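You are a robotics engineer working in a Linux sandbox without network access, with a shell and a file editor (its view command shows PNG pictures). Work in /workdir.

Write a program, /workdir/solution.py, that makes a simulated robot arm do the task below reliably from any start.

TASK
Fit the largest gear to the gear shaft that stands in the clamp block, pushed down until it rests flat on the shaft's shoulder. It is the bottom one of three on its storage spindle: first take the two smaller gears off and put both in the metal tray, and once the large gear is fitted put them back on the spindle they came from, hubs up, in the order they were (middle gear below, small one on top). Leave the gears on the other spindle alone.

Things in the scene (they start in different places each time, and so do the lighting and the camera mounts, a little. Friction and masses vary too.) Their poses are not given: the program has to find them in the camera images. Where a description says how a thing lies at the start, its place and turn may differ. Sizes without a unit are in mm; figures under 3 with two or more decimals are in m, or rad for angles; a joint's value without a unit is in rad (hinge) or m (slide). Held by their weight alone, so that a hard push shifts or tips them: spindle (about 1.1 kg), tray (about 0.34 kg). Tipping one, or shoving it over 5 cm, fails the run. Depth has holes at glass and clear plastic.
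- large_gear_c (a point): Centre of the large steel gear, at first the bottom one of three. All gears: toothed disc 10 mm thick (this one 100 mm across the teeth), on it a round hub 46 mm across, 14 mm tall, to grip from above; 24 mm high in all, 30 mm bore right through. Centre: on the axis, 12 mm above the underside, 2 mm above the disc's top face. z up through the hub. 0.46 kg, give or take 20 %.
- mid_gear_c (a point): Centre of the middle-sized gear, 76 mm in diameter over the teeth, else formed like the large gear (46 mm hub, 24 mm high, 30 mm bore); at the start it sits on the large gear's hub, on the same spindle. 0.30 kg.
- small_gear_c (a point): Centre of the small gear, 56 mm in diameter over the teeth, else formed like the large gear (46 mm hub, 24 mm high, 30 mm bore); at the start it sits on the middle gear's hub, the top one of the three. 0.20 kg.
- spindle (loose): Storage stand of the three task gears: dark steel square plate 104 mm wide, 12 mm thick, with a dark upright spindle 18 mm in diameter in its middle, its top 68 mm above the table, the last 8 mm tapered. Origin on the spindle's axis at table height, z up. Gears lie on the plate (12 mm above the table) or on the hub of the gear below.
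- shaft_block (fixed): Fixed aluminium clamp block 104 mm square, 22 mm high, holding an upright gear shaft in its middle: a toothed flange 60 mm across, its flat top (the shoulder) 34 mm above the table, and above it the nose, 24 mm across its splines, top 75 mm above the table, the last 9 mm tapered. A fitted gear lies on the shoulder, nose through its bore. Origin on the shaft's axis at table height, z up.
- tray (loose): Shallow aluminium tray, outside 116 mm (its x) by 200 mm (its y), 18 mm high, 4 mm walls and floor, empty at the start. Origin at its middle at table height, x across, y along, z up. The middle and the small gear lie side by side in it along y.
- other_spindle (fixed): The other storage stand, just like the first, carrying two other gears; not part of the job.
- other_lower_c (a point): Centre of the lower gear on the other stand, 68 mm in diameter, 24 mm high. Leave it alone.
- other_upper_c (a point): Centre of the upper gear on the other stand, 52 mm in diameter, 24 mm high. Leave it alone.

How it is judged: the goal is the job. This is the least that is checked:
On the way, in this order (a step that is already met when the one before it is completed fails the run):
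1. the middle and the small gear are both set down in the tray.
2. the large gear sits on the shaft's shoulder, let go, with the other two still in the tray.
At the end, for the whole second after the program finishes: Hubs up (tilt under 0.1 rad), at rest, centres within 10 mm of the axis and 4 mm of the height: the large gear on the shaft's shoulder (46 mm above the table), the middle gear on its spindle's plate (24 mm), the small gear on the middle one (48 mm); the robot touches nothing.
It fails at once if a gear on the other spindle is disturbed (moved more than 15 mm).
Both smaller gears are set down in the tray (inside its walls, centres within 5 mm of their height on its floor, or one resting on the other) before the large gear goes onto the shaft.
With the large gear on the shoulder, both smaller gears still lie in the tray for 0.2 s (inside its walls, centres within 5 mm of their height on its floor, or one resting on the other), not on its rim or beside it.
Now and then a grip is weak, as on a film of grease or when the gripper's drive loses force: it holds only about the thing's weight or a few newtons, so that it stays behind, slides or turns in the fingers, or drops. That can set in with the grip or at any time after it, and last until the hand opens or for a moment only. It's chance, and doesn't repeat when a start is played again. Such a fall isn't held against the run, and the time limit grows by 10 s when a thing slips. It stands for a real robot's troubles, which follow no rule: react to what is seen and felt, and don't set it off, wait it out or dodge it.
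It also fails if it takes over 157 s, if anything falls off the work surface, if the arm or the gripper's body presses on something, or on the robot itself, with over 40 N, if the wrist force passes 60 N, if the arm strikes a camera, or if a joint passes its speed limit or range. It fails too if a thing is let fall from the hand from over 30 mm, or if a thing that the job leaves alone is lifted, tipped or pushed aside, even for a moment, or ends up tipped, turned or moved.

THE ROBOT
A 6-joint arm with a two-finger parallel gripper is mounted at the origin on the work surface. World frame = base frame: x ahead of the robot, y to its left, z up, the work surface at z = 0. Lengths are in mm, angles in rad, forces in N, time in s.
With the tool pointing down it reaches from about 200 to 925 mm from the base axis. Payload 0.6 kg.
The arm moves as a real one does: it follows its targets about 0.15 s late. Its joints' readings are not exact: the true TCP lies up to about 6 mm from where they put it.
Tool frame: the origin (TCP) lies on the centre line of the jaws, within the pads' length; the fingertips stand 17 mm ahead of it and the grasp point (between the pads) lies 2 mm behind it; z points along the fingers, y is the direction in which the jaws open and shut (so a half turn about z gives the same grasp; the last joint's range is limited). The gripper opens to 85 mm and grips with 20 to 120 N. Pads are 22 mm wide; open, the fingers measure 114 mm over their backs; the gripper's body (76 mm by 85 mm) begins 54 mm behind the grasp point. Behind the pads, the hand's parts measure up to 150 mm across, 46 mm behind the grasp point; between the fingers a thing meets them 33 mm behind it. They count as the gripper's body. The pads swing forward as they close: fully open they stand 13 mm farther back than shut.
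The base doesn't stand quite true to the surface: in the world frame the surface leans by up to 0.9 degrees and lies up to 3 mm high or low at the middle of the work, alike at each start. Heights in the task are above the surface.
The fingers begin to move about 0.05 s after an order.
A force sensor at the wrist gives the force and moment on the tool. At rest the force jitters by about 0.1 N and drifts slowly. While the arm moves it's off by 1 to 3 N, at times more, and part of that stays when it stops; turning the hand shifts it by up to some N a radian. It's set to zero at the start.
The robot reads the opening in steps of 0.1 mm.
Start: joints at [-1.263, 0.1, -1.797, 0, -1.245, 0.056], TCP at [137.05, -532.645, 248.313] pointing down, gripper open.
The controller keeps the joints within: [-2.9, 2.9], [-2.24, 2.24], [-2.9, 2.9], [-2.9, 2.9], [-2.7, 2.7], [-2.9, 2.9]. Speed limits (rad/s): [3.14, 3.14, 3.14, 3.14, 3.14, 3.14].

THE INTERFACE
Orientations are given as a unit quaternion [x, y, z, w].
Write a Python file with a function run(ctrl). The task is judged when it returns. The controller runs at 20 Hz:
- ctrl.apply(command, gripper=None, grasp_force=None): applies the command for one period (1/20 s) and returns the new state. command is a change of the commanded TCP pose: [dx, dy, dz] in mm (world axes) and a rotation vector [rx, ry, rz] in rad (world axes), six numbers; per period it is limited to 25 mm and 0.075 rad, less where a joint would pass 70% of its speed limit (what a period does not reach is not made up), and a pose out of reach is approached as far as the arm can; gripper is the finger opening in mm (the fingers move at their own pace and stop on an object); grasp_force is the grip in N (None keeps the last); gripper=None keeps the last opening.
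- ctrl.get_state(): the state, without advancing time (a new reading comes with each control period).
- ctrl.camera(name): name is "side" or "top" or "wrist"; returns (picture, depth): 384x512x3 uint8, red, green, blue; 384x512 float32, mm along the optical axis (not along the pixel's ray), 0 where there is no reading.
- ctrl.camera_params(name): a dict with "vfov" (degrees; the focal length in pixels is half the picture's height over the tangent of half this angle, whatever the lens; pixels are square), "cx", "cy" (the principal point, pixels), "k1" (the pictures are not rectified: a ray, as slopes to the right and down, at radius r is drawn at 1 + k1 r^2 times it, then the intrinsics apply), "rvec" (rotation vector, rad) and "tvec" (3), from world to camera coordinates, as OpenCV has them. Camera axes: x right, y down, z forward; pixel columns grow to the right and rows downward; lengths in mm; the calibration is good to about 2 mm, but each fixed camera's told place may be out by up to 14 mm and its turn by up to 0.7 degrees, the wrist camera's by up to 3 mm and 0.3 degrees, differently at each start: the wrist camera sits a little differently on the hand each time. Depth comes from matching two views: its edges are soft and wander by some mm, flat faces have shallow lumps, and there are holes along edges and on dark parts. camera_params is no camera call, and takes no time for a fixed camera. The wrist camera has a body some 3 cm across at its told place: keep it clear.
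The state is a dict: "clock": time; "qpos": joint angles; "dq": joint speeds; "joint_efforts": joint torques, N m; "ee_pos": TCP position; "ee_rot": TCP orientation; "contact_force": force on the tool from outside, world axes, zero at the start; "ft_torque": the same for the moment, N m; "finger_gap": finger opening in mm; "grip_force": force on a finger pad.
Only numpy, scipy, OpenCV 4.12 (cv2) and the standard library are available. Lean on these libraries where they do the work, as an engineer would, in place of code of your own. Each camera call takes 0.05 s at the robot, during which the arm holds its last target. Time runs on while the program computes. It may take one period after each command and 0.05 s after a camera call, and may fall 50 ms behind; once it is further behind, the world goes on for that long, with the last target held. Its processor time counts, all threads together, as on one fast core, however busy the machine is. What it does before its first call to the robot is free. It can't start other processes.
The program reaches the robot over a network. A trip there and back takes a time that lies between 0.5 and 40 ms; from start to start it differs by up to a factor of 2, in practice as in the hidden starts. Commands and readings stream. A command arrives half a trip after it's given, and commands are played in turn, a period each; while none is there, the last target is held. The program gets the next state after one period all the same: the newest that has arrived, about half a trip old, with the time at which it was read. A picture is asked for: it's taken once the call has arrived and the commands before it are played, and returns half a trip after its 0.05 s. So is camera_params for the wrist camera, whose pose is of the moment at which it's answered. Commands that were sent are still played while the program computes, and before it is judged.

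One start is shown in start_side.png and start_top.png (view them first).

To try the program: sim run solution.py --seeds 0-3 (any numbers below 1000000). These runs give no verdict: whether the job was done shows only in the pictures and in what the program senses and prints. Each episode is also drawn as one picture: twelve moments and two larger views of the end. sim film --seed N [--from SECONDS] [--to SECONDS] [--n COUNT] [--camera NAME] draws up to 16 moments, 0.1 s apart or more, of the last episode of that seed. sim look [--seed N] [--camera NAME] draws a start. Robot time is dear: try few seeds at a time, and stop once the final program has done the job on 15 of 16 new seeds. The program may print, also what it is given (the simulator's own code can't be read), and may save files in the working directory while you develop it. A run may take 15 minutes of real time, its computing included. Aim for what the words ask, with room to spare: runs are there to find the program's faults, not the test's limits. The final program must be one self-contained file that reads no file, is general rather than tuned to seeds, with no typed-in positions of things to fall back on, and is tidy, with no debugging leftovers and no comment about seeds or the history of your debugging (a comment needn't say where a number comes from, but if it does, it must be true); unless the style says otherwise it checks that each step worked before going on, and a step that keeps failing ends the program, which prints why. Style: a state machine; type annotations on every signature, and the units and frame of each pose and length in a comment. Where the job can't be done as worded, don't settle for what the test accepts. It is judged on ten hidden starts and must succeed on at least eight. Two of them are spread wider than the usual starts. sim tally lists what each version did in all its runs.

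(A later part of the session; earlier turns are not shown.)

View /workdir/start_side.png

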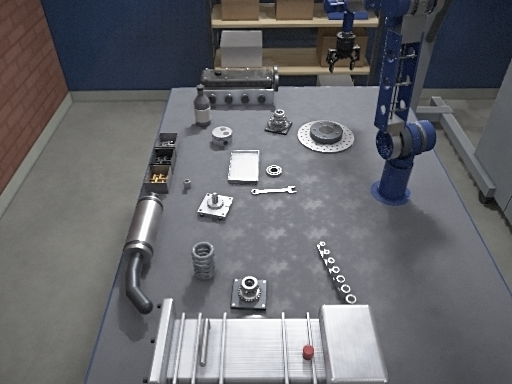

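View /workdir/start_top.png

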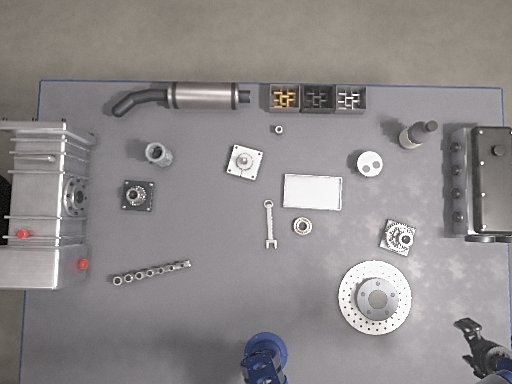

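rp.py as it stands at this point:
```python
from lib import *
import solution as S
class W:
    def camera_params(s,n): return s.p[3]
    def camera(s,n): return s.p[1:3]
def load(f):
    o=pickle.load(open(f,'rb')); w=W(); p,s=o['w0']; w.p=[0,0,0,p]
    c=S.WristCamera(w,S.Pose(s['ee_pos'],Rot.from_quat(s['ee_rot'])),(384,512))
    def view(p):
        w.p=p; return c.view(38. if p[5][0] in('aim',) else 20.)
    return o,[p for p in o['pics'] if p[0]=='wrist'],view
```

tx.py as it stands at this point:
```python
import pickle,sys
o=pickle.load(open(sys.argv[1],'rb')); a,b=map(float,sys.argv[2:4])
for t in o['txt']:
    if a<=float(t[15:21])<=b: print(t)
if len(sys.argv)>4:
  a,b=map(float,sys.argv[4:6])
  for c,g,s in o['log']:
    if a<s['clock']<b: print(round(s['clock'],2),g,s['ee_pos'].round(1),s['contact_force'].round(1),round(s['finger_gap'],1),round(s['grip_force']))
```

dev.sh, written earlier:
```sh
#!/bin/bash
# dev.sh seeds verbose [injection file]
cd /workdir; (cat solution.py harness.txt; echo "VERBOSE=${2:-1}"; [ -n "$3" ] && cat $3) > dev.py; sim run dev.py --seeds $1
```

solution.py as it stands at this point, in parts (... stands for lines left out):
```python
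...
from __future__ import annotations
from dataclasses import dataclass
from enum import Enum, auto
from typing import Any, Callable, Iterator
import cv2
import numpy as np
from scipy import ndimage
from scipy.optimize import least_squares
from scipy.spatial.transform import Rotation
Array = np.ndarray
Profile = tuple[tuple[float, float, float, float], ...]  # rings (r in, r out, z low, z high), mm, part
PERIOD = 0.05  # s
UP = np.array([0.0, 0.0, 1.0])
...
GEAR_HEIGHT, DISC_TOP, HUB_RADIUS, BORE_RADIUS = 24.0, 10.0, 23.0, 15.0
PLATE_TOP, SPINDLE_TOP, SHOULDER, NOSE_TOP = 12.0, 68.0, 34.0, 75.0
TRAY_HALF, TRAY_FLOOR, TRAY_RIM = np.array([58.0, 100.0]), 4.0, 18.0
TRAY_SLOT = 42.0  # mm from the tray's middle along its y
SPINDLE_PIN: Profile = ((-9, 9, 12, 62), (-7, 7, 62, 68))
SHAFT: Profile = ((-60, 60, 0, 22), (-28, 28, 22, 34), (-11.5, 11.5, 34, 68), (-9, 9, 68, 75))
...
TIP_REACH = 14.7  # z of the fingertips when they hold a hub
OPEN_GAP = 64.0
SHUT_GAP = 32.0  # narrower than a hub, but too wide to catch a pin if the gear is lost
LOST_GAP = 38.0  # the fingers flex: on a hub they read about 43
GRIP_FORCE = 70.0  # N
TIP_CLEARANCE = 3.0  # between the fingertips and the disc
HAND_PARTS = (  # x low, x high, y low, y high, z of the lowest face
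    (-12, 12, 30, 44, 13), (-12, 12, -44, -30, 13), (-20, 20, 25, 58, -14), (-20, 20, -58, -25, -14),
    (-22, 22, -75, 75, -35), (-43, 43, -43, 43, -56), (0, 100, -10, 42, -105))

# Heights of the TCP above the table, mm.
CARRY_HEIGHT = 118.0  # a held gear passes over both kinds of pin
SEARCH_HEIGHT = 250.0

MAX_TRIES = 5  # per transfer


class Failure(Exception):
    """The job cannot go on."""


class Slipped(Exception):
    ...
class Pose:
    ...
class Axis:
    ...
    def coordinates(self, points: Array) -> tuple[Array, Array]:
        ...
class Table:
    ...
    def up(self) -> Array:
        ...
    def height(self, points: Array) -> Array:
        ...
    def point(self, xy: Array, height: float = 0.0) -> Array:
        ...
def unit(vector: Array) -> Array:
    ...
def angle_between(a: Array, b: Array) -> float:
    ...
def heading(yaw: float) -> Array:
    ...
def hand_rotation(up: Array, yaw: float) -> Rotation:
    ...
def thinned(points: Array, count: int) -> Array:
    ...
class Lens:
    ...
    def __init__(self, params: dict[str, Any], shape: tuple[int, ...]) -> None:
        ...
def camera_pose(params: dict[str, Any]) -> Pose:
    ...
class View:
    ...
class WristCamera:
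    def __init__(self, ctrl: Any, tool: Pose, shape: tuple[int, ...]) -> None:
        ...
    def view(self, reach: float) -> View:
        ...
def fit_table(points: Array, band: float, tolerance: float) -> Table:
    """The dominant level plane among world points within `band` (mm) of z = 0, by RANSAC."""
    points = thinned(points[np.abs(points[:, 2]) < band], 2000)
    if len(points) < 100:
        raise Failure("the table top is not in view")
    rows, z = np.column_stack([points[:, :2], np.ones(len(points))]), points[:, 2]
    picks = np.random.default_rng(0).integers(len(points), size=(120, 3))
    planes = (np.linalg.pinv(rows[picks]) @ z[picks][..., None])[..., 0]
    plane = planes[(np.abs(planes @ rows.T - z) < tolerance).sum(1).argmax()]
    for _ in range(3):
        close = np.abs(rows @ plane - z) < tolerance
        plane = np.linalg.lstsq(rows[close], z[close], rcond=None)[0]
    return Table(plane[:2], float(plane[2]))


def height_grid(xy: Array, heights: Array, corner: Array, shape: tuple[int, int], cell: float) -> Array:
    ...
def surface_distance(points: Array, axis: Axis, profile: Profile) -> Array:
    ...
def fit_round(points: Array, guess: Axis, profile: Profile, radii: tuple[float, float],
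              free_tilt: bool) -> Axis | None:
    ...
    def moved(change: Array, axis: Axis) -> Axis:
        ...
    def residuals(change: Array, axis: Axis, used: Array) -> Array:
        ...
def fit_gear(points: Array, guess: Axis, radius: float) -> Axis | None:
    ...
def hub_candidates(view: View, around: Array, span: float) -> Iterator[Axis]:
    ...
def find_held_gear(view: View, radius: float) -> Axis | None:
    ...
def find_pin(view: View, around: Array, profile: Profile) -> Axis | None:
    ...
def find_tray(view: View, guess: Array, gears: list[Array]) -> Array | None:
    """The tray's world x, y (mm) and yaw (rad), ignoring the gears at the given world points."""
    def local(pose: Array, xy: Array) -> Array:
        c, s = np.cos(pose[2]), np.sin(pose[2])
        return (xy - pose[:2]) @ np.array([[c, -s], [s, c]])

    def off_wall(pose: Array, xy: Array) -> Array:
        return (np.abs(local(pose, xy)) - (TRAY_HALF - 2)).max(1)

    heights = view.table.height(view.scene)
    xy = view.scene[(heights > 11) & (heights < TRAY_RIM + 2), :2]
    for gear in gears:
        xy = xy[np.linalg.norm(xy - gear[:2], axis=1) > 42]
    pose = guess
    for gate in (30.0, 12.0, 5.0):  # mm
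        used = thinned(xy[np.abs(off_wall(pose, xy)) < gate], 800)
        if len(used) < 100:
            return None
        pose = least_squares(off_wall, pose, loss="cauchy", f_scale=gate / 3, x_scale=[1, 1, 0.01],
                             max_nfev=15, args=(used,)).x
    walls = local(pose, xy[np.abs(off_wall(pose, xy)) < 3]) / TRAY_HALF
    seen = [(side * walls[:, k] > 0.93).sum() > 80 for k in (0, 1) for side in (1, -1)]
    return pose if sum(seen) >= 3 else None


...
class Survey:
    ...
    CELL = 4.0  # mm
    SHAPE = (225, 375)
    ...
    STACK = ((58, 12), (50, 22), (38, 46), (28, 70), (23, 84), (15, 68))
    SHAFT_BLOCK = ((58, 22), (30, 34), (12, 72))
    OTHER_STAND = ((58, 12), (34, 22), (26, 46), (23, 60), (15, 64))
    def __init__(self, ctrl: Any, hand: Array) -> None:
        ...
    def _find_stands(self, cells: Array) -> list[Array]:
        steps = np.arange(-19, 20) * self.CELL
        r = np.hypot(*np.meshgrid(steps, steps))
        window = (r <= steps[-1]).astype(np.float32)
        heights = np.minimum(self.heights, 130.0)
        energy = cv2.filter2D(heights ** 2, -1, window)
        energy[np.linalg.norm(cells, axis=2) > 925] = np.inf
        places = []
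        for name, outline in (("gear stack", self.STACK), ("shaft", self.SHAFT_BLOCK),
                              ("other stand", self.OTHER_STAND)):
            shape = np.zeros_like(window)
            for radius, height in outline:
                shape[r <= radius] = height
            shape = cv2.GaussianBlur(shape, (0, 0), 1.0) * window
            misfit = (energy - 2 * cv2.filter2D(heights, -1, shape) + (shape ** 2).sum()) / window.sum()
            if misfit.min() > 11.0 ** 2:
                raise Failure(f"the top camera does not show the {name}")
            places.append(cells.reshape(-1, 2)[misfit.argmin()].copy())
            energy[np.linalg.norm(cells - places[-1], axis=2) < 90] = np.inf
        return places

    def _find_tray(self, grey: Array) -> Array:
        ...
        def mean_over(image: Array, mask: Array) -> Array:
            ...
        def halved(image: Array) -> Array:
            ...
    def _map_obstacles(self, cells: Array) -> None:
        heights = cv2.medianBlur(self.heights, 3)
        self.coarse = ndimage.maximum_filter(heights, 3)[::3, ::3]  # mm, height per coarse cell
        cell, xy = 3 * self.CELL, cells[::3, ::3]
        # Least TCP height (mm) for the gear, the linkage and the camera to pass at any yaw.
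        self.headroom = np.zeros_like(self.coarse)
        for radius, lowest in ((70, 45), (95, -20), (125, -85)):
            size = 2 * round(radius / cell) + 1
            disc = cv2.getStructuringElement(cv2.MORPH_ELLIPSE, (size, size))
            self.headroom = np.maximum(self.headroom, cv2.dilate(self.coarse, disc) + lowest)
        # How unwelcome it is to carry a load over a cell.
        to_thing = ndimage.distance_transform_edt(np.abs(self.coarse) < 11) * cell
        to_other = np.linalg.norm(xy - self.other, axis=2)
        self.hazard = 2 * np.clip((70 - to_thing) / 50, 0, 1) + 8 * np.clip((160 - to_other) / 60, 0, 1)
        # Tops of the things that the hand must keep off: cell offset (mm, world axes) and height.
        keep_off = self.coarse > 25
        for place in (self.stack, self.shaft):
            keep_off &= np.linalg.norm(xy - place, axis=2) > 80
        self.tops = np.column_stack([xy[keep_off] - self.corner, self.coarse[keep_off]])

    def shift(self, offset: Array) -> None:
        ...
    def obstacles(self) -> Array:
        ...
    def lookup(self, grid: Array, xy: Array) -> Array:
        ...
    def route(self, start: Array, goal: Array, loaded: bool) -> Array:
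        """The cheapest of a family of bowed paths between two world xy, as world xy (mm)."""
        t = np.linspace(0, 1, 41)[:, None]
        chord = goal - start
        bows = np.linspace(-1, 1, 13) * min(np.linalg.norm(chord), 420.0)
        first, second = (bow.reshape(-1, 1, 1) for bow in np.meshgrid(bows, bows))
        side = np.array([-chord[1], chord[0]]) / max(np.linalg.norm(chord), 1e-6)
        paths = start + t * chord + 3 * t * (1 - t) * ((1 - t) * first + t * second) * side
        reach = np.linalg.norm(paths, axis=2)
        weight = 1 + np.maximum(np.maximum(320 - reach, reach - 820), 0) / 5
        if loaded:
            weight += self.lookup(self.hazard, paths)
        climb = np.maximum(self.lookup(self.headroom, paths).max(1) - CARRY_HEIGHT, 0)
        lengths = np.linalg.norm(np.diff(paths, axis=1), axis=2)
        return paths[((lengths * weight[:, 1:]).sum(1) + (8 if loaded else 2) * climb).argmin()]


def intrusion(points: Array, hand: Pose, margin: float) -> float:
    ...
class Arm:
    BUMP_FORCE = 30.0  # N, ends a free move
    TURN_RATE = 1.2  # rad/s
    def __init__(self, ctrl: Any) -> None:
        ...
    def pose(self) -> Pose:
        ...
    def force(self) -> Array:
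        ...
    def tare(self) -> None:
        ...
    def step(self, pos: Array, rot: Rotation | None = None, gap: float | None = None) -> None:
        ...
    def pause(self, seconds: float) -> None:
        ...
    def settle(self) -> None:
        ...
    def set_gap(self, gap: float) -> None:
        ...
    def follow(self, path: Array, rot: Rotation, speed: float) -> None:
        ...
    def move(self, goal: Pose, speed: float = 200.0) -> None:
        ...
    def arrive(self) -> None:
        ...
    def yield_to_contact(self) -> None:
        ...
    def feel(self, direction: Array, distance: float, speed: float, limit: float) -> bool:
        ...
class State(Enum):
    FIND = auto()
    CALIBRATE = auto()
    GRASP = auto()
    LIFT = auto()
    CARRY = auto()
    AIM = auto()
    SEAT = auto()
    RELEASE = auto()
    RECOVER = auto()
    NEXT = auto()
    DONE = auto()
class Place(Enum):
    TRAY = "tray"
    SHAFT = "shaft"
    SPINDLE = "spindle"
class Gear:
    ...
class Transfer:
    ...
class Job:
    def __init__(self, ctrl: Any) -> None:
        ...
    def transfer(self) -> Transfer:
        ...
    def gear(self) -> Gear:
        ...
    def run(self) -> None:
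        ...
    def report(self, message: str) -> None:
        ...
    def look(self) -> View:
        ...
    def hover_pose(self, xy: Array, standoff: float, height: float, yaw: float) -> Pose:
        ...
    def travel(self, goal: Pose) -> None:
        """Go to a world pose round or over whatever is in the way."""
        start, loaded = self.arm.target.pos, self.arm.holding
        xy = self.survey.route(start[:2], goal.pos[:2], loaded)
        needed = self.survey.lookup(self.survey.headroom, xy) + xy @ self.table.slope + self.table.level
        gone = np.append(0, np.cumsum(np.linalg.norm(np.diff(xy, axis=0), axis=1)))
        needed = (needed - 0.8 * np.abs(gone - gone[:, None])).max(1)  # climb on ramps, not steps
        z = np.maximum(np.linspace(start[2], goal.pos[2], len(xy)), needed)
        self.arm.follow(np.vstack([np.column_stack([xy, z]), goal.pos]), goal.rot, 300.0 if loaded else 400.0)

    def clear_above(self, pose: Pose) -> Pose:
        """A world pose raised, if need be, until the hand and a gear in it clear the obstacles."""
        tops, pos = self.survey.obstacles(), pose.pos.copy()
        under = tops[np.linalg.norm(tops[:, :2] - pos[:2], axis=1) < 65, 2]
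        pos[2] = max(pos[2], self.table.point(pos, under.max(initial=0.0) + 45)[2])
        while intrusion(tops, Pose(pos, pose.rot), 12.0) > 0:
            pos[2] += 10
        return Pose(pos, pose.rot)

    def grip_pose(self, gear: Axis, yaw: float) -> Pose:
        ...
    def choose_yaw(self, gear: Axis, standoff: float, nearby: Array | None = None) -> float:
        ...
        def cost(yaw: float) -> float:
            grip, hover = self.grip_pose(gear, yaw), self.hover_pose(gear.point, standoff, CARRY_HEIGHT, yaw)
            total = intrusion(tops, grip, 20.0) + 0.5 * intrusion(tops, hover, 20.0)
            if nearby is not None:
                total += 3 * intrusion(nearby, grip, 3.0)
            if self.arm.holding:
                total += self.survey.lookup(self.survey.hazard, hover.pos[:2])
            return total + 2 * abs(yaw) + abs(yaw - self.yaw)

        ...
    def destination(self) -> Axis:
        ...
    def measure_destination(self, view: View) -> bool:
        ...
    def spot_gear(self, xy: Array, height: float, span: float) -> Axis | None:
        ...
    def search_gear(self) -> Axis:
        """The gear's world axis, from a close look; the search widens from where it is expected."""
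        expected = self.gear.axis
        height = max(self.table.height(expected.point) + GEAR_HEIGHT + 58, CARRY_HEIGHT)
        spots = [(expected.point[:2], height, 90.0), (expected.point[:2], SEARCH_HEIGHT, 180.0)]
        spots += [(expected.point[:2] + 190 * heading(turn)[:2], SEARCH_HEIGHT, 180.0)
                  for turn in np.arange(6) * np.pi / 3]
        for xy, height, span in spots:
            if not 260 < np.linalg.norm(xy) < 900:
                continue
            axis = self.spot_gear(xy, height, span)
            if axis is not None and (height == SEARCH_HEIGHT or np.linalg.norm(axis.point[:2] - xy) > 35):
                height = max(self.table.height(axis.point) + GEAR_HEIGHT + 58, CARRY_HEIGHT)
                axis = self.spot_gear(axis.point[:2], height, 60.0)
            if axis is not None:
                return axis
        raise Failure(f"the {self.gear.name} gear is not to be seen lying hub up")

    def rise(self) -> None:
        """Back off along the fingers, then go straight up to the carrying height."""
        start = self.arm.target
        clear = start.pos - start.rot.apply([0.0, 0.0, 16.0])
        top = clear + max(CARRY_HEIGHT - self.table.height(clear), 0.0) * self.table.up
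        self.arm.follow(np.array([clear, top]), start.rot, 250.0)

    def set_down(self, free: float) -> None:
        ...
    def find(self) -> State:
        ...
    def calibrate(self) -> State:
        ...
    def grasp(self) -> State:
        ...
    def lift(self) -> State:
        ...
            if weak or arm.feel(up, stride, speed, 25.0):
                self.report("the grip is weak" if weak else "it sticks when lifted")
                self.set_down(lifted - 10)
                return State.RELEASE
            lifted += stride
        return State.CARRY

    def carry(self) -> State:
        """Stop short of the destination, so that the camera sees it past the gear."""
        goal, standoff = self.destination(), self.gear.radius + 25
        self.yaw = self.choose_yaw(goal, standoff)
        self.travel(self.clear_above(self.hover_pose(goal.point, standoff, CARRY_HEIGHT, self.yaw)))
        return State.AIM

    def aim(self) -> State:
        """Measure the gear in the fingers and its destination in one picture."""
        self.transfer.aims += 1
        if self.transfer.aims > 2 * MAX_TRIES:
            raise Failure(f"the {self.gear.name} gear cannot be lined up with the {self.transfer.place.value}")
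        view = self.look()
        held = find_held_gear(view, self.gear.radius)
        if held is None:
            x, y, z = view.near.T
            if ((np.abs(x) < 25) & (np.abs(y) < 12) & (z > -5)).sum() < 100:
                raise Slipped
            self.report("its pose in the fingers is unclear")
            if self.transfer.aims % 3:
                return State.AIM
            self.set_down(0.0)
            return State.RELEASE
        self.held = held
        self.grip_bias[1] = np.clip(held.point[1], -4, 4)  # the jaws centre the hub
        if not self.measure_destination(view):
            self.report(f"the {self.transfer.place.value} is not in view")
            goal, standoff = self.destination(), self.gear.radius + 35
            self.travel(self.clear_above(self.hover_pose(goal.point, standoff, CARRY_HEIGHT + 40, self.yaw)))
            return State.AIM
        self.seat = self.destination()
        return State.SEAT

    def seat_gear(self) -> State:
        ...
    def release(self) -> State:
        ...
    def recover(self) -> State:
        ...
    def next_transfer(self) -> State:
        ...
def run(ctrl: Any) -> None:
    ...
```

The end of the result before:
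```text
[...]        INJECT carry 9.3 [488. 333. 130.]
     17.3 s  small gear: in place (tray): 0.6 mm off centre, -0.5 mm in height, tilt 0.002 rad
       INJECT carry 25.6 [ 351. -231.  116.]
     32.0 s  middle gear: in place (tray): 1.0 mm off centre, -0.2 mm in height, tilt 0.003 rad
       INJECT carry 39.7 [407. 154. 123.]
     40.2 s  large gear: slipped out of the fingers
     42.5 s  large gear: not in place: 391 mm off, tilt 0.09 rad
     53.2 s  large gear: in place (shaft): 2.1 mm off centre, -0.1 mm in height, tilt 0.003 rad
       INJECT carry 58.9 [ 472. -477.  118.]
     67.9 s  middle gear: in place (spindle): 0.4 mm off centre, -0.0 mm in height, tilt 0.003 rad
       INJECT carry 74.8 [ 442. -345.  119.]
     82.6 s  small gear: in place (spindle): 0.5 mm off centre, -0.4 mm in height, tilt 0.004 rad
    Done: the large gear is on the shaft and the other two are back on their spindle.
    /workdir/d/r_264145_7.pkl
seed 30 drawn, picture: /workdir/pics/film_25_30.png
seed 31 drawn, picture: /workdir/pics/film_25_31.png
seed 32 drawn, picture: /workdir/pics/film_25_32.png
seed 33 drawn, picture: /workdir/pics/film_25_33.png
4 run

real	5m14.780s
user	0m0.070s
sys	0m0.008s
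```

```bash
cd /workdir; cat > sh.py <<'E'
from rp import *
import sys
r=[]
for a in sys.argv[1:]:
    f,t=a.split(':'); o,pics,view=load(glob.glob(f'd/r_{f}*')[0])
    p=[p for p in pics if p[4]['clock']>=float(t)][0]
    r.append(np.vstack([p[1][...,::-1],col(cloud(p[2],p[3])[...,2],-10,70)]))
cv2.imwrite('m.png',np.hstack(r))
E
python3 sh.py 264918:98 264918:102 263145:31 263145:33; python3 tx.py d/r_264918_4.pkl 96 110 100.6 101.6;python3 tx.py d/r_264145_7.pkl 5 17
```

View /workdir/m.png

```text
   lift      ->  96.8 F[-3  0  5] 
   carry     ->  97.7 F[-3  0 -1] 
   recover   ->  98.4 F[-3  0  0] 
   find      ->  99.1 F[-3  1  0] [ 396.4 -304.    -0. ] h-0.4 [-0.018 -0.01   1.   ] yaw0.00
   grasp     -> 101.5 F[-8  1 25] gap52.7 F72 yaw0.00
   release   -> 102.7 F[-4  0  9] 
   find      -> 103.3 F[-3  0 -1] [ 3.972e+02 -3.044e+02 -1.000e-01] h-0.5 [-0.008 -0.01   1.   ] yaw0.00
   grasp     -> 106.3 F[-8  4 28] gap52.1 F75 yaw-0.25
   release   -> 107.5 F[-3 -1  0] 
   find      -> 108.1 F[-3  0  1] [ 3.969e+02 -3.047e+02 -2.000e-01] h-0.5 [-0.008  0.002  1.   ] yaw-0.25
100.65 None [ 396.  -303.4   43. ] [-2.7 -0.3 -0.1] 63.9 0
100.7 None [ 395.9 -303.3   41.6] [-2.4 -0.4 -0. ] 63.9 0
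100.75 None [ 395.8 -303.2   40.2] [-2.5 -0.6  0.2] 63.9 0
100.8 None [ 395.7 -303.2   38.7] [-2.4 -0.6  0.2] 63.9 0
100.85 None [ 395.6 -303.1   37.1] [-2.1 -1.2  0.3] 63.9 0
100.9 None [ 395.6 -303.1   35.7] [-2.4 -0.8 -0.3] 63.9 0
100.95 None [ 395.6 -303.1   34.3] [-2.6 -0.3 -0.1] 63.9 0
101.0 None [ 395.6 -303.1   32.8] [-1.9 -0.3  0.4] 63.9 0
101.05 None [ 395.7 -303.1   31.4] [-2.3 -1.  -0.4] 63.9 0
101.1 None [ 395.7 -303.2   30. ] [-1.9 -0.5 -0.4] 63.9 0
101.15 None [ 395.6 -303.1   28.8] [-2.1 -0.8 -0.1] 63.9 0
101.2 32.0 [ 395.6 -303.    28. ] [-2.  -0.3  0.1] 63.9 0
101.25 32.0 [ 395.6 -303.    27.6] [-1.9 -0.7 -0.1] 59.3 0
101.3 32.0 [ 396.  -303.1   28.3] [-7.7  1.2 24.9] 53.0 71
101.35 32.0 [ 396.3 -303.4   28.6] [-3.7  0.3  8.6] 52.7 72
101.4 32.0 [ 396.4 -303.4   28.6] [-4.2  0.3  9. ] 52.7 72
101.45 32.0 [ 396.4 -303.4   28.6] [-4.6  0.3  9.3] 52.7 72
101.5 32.0 [ 396.4 -303.4   28.6] [-4.4  0.5  9.2] 52.7 72
101.55 None [ 396.4 -303.4   28.6] [-4.3  0.3  9.3] 52.7 72
   calibrate ->   6.7 F[-1 -3  6] [0.  0.  1.1] tray[ 484.87 -457.26    0.  ] shaft[ 653. -217.]
   grasp     ->   8.4 F[-3 -4 14] gap42.9 F70 yaw0.00
   lift      ->   8.9 F[-1 -2  5] 
   carry     ->  12.2 F[-1  0 -5] 
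   aim       ->  12.5 F[-1 -2 -3] held[-0.3 -0.8 29.6][ 0.008  0.001 -1.   ] seat[ 481.5 -409.6    3.1] moved[-3.4  5.7  5.4] yaw0.00
   seat_gear ->  15.5 F[-2  0  7] left[ 0.4 -0.3 -0.3]
   release   ->  16.7 F[-1 -1  5]
```

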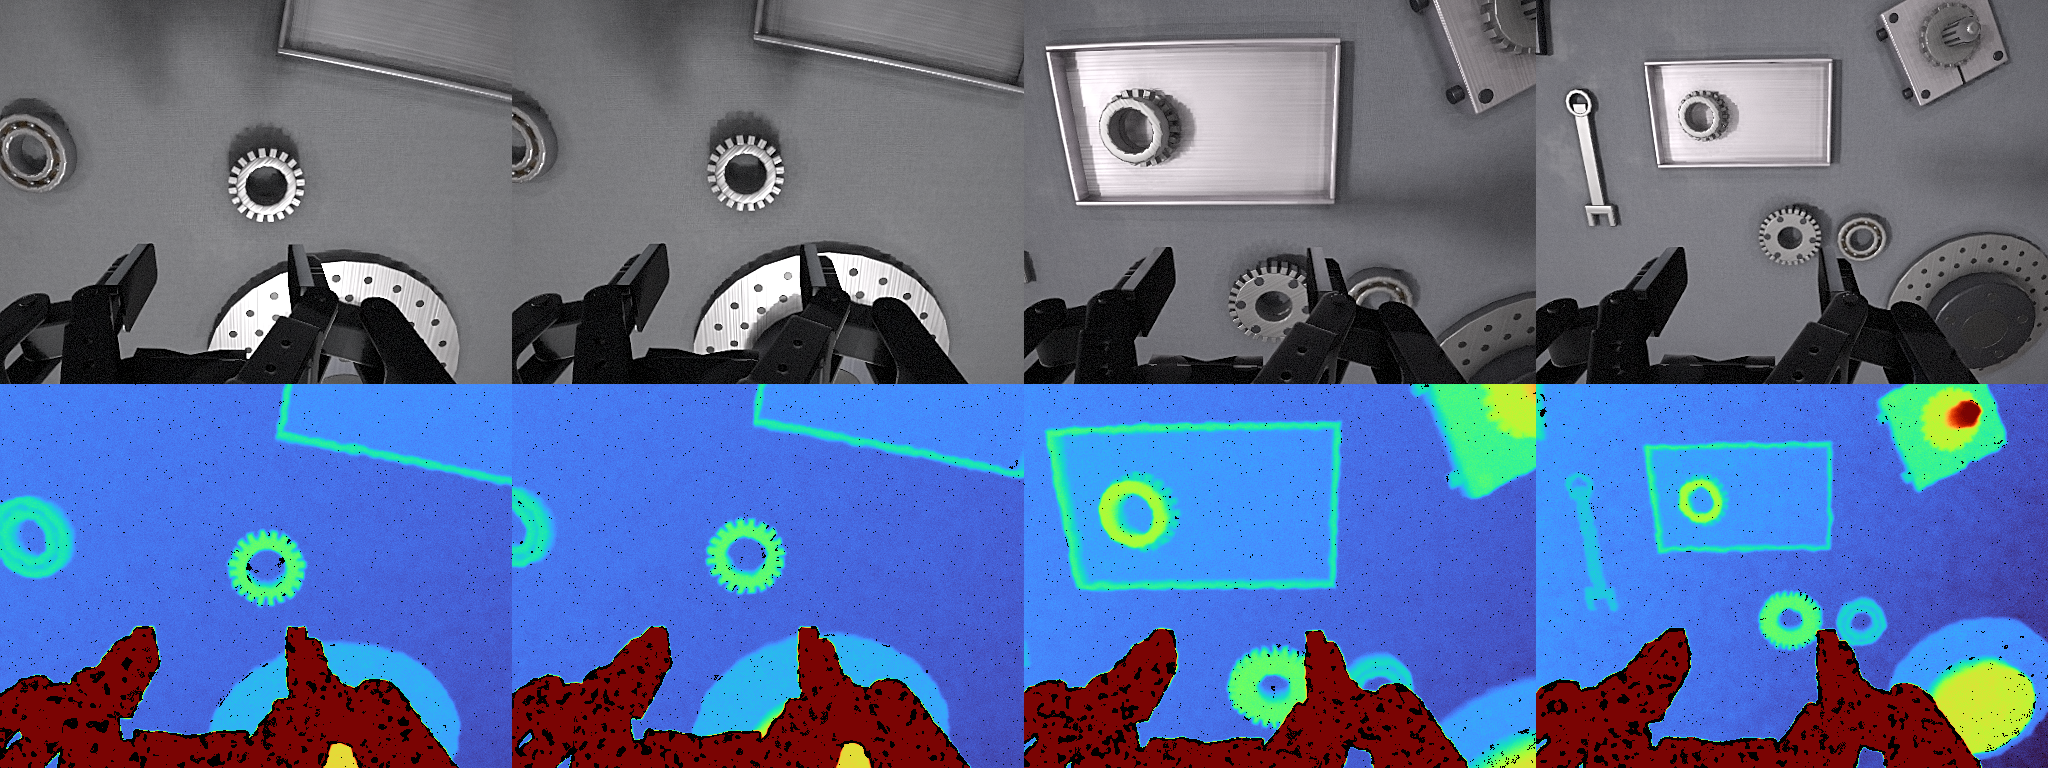

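```bash
cd /workdir; python3 - <<'E'
s=open('solution.py').read()
def rep(a,b,n=1):
    global s
    assert s.count(a)==n,(a,s.count(a)); s=s.replace(a,b)
rep('''CARRY_HEIGHT = 118.0  # a held gear passes over both kinds of pin
''','''LOW_HEIGHT = 78.0  # for carrying over open table, so that a lost gear does not fall far
CLEAR_HEIGHT = 118.0  # a held gear passes over both kinds of pin
''')
s=s.replace('CARRY_HEIGHT','CLEAR_HEIGHT')
rep('''    seen = [(side * walls[:, k] > 0.93).sum() > 80 for k in (0, 1) for side in (1, -1)]
    return pose if sum(seen) >= 3 else None''','''    return pose if ((np.abs(walls) > 0.93).sum(0) > 200).all() else None  # a side and an end are seen''')
rep('''        # Least TCP height (mm) for the gear, the linkage and the camera to pass at any yaw.
        self.headroom = np.zeros_like(self.coarse)
        for radius, lowest in ((70, 45), (95, -20), (125, -85)):
''','''        to_pin = np.minimum(np.linalg.norm(xy - self.stack, axis=2), np.linalg.norm(xy - self.shaft, axis=2))
        # Least TCP height (mm) for the gear, the linkage and the camera to pass at any yaw.
        self.headroom = np.where(to_pin < 100, CLEAR_HEIGHT, 0.0)
        others = np.where(to_pin < 50, 0, self.coarse)
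        for radius, lowest in ((75, 53), (95, -15), (125, -85)):
''')
rep("cv2.dilate(self.coarse, disc)","cv2.dilate(others, disc)")
rep('''        keep_off = self.coarse > 25
        for place in (self.stack, self.shaft):
            keep_off &= np.linalg.norm(xy - place, axis=2) > 80
''','''        keep_off = (self.coarse > 25) & (to_pin > 80)
''')
rep('''        climb = np.maximum(self.lookup(self.headroom, paths).max(1) - CLEAR_HEIGHT, 0)
''','''        headroom = self.lookup(self.headroom, paths)
        if loaded:
            weight += self.lookup(self.hazard, paths) + np.maximum(headroom - LOW_HEIGHT, 0) / 30
        climb = np.maximum(headroom.max(1) - CLEAR_HEIGHT, 0)
''')
rep('''        if loaded:
            weight += self.lookup(self.hazard, paths)
''','')
rep("(8 if loaded else 2) * climb","2 * climb")
a=s.index("        needed = self.survey.lookup(self.survey.headroom, xy)"); b=s.index("        self.arm.follow(np.vstack([np.column_stack([xy, z])")
s=s[:a]+'''        floor = LOW_HEIGHT if loaded else CLEAR_HEIGHT
        z = np.maximum(self.survey.lookup(self.survey.headroom, xy), floor) + xy @ self.table.slope + self.table.level
        if not loaded:
            z = np.maximum(z, np.linspace(start[2], goal.pos[2], len(z)))
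        z[[0, -1]] = np.maximum(z[[0, -1]], [start[2], goal.pos[2]])
        gone = np.append(0, np.cumsum(np.linalg.norm(np.diff(xy, axis=0), axis=1)))
        z = (z - 0.6 * np.abs(gone - gone[:, None])).max(1)  # climb on ramps, not steps
'''+s[b:]
rep("under.max(initial=0.0) + 45","under.max(initial=0.0) + 50")
rep('''        distance = max(CLEAR_HEIGHT - self.table.height(arm.target.pos), 20.0)
''','''        height = np.clip(self.survey.lookup(self.survey.headroom, arm.target.pos[:2]), LOW_HEIGHT, CLEAR_HEIGHT)
        distance = max(height - self.table.height(arm.target.pos), 20.0)
''')
a=s.index("    def carry(self)"); b=s.index("    def aim(self)")
s=s[:a]+'''    def carry(self) -> State:
        self.hover_at_destination(0.0)
        return State.AIM

'''+s[b:]
rep('''            goal, standoff = self.destination(), self.gear.radius + 35
            self.travel(self.clear_above(self.hover_pose(goal.point, standoff, CLEAR_HEIGHT + 40, self.yaw)))
''','''            self.hover_at_destination(40.0 * (1 + self.transfer.aims % 2))
''')
rep('''    def rise(self)''','''    def hover_at_destination(self, extra_height: float) -> None:
        """Stop over the tray, or short of a pin so that the camera sees it past the gear (mm)."""
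        goal = self.destination()
        standoff, height = (0.0, LOW_HEIGHT + 15) if self.transfer.place is Place.TRAY else (85.0, CLEAR_HEIGHT)
        self.yaw = self.choose_yaw(goal, standoff)
        self.travel(self.clear_above(self.hover_pose(goal.point, standoff, height + extra_height, self.yaw)))

    def rise(self)''')
rep("go straight up to the carrying height","go straight up to the clear height")
open('solution.py','w').write(s)
E
sed -i 's/46.6/48.0/' inj.txt; ./dev.sh 31-34 0 inj.txt
```

```text
seed 31: ran (110.57 s, 0.9 s of it while the program computed)
  peaks (forces smoothed over 0.04 s; joint_speed as a share of its limit): {'wrist_N': 11.6, 'joint_speed': 0.38}
  printed:
       INJECT carry 11.6 [ 358. -212.   81.]
     12.1 s  small gear: slipped out of the fingers
     14.8 s  small gear: not in place: 187 mm off, tilt 0.01 rad
     23.7 s  small gear: in place (tray): 0.3 mm off centre, -0.6 mm in height, tilt 0.004 rad
       INJECT carry 32.7 [ 357. -242.   81.]
     33.2 s  middle gear: slipped out of the fingers
     35.9 s  middle gear: not in place: 215 mm off, tilt 0.01 rad
     45.0 s  middle gear: in place (tray): 0.9 mm off centre, -0.2 mm in height, tilt 0.004 rad
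       INJECT carry 54.2 [ 505. -101.   83.]
     54.7 s  large gear: slipped out of the fingers
     55.9 s  large gear: not in place: 112 mm off, tilt 0.24 rad
     65.7 s  large gear: in place (shaft): 1.1 mm off centre, -0.2 mm in height, tilt 0.003 rad
       INJECT carry 71.4 [ 423. -370.   80.]
     71.9 s  middle gear: slipped out of the fingers
     74.5 s  middle gear: not in place: 785 mm off, tilt 0.01 rad
     87.3 s  middle gear: in place (spindle): 0.1 mm off centre, -0.3 mm in height, tilt 0.006 rad
       INJECT carry 94.1 [ 441. -302.   80.]
     94.6 s  small gear: slipped out of the fingers
     97.3 s  small gear: not in place: 721 mm off, tilt 0.00 rad
    109.1 s  small gear: in place (spindle): 0.6 mm off centre, -0.6 mm in height, tilt 0.005 rad
    Done: the large gear is on the shaft and the other two are back on their spindle.
    /workdir/d/r_268530_66.pkl
seed 32: ran (94.27 s, 1.32 s of it while the program computed)
  peaks (forces smoothed over 0.04 s; joint_speed as a share of its limit): {'wrist_N': 13.36, 'joint_speed': 0.35}
  printed:
       INJECT seat_gear 11.7 [469. -16.  56.]
     12.2 s  small gear: slipped out of the fingers
     13.8 s  small gear: in place (tray): 6.8 mm off centre, -0.2 mm in height, tilt 0.015 rad
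       INJECT carry 20.1 [452.  10.  79.]
     20.6 s  middle gear: slipped out of the fingers
     21.9 s  middle gear: not in place: 38 mm off, tilt 0.34 rad
     30.8 s  middle gear: in place (tray): 0.4 mm off centre, -0.1 mm in height, tilt 0.007 rad
     35.8 s  large gear: slipped out of the fingers
     37.3 s  large gear: not in place: 623 mm off, tilt 0.00 rad
       INJECT carry 41.3 [436. 295. 123.]
     41.8 s  large gear: slipped out of the fingers
     44.4 s  large gear: not in place: 529 mm off, tilt 0.14 rad
     56.3 s  large gear: in place (shaft): 1.6 mm off centre, +0.2 mm in height, tilt 0.004 rad
       INJECT seat_gear 63.2 [352. 325. 125.]
     63.8 s  middle gear: slipped out of the fingers
     65.1 s  middle gear: not in place: 89 mm off, tilt 0.17 rad
     75.5 s  middle gear: in place (spindle): 0.3 mm off centre, +0.0 mm in height, tilt 0.005 rad
       INJECT carry 82.1 [352. 306. 125.]
     82.4 s  small gear: slipped out of the fingers
     83.6 s  small gear: not in place: 85 mm off, tilt 0.01 rad
     92.8 s  small gear: in place (spindle): 0.6 mm off centre, -0.1 mm in height, tilt 0.007 rad
    Done: the large gear is on the shaft and the other two are back on their spindle.
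    /workdir/d/r_268403_67.pkl
seed 33: ran (113.17 s, 1.1 s of it while the program computed)
  peaks (forces smoothed over 0.04 s; joint_speed as a share of its limit): {'wrist_N': 13.55, 'joint_speed': 0.35}
  printed:
       INJECT carry 11.2 [ 393. -223.   75.]
     11.7 s  small gear: slipped out of the fingers
     14.4 s  small gear: not in place: 159 mm off, tilt 0.01 rad
     23.3 s  small gear: in place (tray): 0.7 mm off centre, -0.4 mm in height, tilt 0.003 rad
       INJECT carry 29.6 [477. 308. 123.]
     30.1 s  middle gear: slipped out of the fingers
     32.6 s  middle gear: not in place: 760 mm off, tilt 0.01 rad
     44.4 s  middle gear: in place (tray): 0.9 mm off centre, -0.1 mm in height, tilt 0.003 rad
     50.1 s  large gear: the grip is weak
     53.1 s  large gear: not in place: 588 mm off, tilt 0.00 rad
       INJECT carry 58.6 [507. -72.  78.]
     59.1 s  large gear: slipped out of the fingers
     61.4 s  large gear: not in place: 157 mm off, tilt 0.00 rad
     71.0 s  large gear: in place (shaft): 2.1 mm off centre, -0.0 mm in height, tilt 0.003 rad
       INJECT carry 78.6 [367. 196.  85.]
     79.1 s  middle gear: slipped out of the fingers
     81.3 s  middle gear: not in place: 156 mm off, tilt 0.00 rad
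     91.7 s  middle gear: in place (spindle): 0.1 mm off centre, -0.0 mm in height, tilt 0.004 rad
       INJECT carry 100.7 [410. 324. 121.]
    101.2 s  small gear: slipped out of the fingers
    102.5 s  small gear: not in place: 82 mm off, tilt 0.01 rad
    111.7 s  small gear: in place (spindle): 0.6 mm off centre, -0.4 mm in height, tilt 0.001 rad
    Done: the large gear is on the shaft and the other two are back on their spindle.
    /workdir/d/r_268741_72.pkl
seed 34: ran (62.44 s, 1.22 s of it while the program computed)
  peaks (forces smoothed over 0.04 s; joint_speed as a share of its limit): {'wrist_N': 23.4, 'joint_speed': 0.35}
  printed:
       INJECT seat_gear 11.4 [378. 403.  58.]
     11.9 s  small gear: slipped out of the fingers
     13.7 s  small gear: in place (tray): 4.4 mm off centre, -0.5 mm in height, tilt 0.006 rad
       INJECT carry 19.2 [409. 302.  96.]
     19.6 s  middle gear: slipped out of the fingers
     20.9 s  middle gear: in place (tray): 8.8 mm off centre, -0.1 mm in height, tilt 0.003 rad
       INJECT seat_gear 27.9 [ 512. -172.  120.]
     28.4 s  large gear: slipped out of the fingers
     32.4 s  large gear: not in place: 151 mm off, tilt 0.00 rad
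     42.0 s  large gear: in place (shaft): 1.7 mm off centre, -0.1 mm in height, tilt 0.003 rad
       INJECT seat_gear 50.2 [494. 181. 114.]
     50.7 s  middle gear: slipped out of the fingers
     51.9 s  middle gear: in place (spindle): 6.1 mm off centre, -0.1 mm in height, tilt 0.005 rad
       INJECT seat_gear 59.2 [481. 180. 123.]
     59.8 s  small gear: slipped out of the fingers
     61.0 s  small gear: in place (spindle): 1.0 mm off centre, -0.4 mm in height, tilt 0.004 rad
    Done: the large gear is on the shaft and the other two are back on their spindle.
    /workdir/d/r_267407_71.pkl
seed 31 drawn, picture: /workdir/pics/film_29_31.png
seed 32 drawn, picture: /workdir/pics/film_29_32.png
seed 33 drawn, picture: /workdir/pics/film_29_33.png
seed 34 drawn, picture: /workdir/pics/film_29_34.png
4 run
```

```bash
cd /workdir; python3 - <<'E'
s=open('solution.py').read()
def rep(a,b,n=1):
    global s
    assert s.count(a)==n,(a,s.count(a)); s=s.replace(a,b)
rep('''    plane = planes[(np.abs(planes @ rows.T - z) < tolerance).sum(1).argmax()]
''','''    sunk = planes @ rows.T - z  # mm below each trial plane; nothing lies below the table
    plane = planes[((np.abs(sunk) < tolerance).sum(1) - 3 * (sunk > 2 * tolerance).sum(1)).argmax()]
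''')
rep('"""The dominant level plane among','"""The lowest large plane among')
rep('''            return total + 2 * abs(yaw)''','''            total += max(MIN_REACH - np.linalg.norm(hover.pos[:2]), 0.0)
            return total + 2 * abs(yaw)''')
rep("if not 260 < np.linalg.norm(xy) < 900:","if not MIN_REACH < np.linalg.norm(xy) < MAX_REACH:")
rep("energy[np.linalg.norm(cells, axis=2) > 925]","energy[np.linalg.norm(cells, axis=2) > MAX_REACH]")
rep("MAX_TRIES = 5","MIN_REACH, MAX_REACH = 235.0, 920.0  # mm from the base axis\nMAX_TRIES = 5")
open('solution.py','w').write(s)
E
cat > t7.py <<'E'
from rp import *
import sys
from scipy.spatial import cKDTree
for f in sys.argv[1:]:
  o,pics,view=load(f); pts=[]; tb=[]
  class C:
    n=0
    def camera_params(s,n): return o['top']
    def camera(s,n): s.n+=1; return o['pics'][s.n-1][1:3]
  sv=S.Survey(C(),o['w0'][1]['ee_pos'])
  gears=np.array([e[6][:2] for e in o['ev']]+[sv.stack,sv.shaft])
  for p in pics:
    v=view(p); tb.append([*v.table.slope*1000,v.table.point(p[4]['ee_pos'])[2],*p[4]['ee_pos'][:2]]); Q=v.scene[::3]; Q=Q[v.table.height(Q)>20]
    Q=Q[cKDTree(gears).query(Q[:,:2])[0]>65]
    if len(Q)>10: pts.append(Q[cKDTree(Q).query(Q,8)[0][:,-1]<5][::3])
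  tb=np.array(tb); A=np.c_[tb[:,3:],np.ones(len(tb))]; res=tb[:,2]-A@np.linalg.lstsq(A,tb[:,2],rcond=None)[0]
  P=np.vstack(pts); T=cKDTree(P); best=(99,); bh=(-99,)
  for c,g,s in o['log'][::2]:
    Q=P[T.query_ball_point(s['ee_pos'],200)]
    if not len(Q): continue
    R=Rot.from_quat(s['ee_rot']); L=R.inv().apply(Q-s['ee_pos']); e=[e for e in o['ev'] if e[1]<=s['clock']][-1]
    if e[0] in('carry','aim','seat_gear','lift'):
        d=np.hypot(np.maximum(np.hypot(L[:,0],L[:,1])-e[3],0),np.maximum(L[:,2]-28,0)).min()
        if d<best[0]: best=(round(d,1),e[0],round(s['clock'],1))
    i=S.intrusion(Q,S.Pose(s['ee_pos'],R),50)-50
    if i>bh[0]: bh=(round(i,1),e[0],round(s['clock'],1))
  print(f,'tray',sv.tray.round(1),'slope rng',np.ptp(tb[:,:2],axis=0).round(1),'level res',abs(res).max().round(1),'gear clr',*best,'hand',*bh)
E
python3 t7.py d/r_26[78]* d/r_257*
```

```text
d/r_267407_71.pkl tray [3.86e+02 3.56e+02 2.00e-01] slope rng [5.5 2. ] level res 0.4 gear clr 19.8 seat_gear 40.2 hand -41.4 release 40.4
d/r_268403_67.pkl tray [474. -36.   0.] slope rng [5.3 2.4] level res 0.6 gear clr 19.5 seat_gear 54.5 hand -21.8 lift 68.2
d/r_268530_66.pkl tray [ 5.38e+02 -4.12e+02 -2.00e-01] slope rng [5.5 3.1] level res 0.7 gear clr 18.1 seat_gear 63.8 hand -24.1 release 64.3
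d/r_268741_72.pkl tray [ 482. -452.    0.] slope rng [6.2 3.6] level res 0.7 gear clr 20.6 seat_gear 69.3 hand -26.8 release 69.4
d/r_257471_76.pkl tray [ 674. -196.    0.] slope rng [5.3 3. ] level res 0.2 gear clr 17.8 seat_gear 38.2 hand -16.9 release 24.3
d/r_257524_77.pkl tray [ 698. -100.    0.] slope rng [4.2 1.1] level res 0.1 gear clr 18.2 seat_gear 39.6 hand -26.3 release 40.1
```

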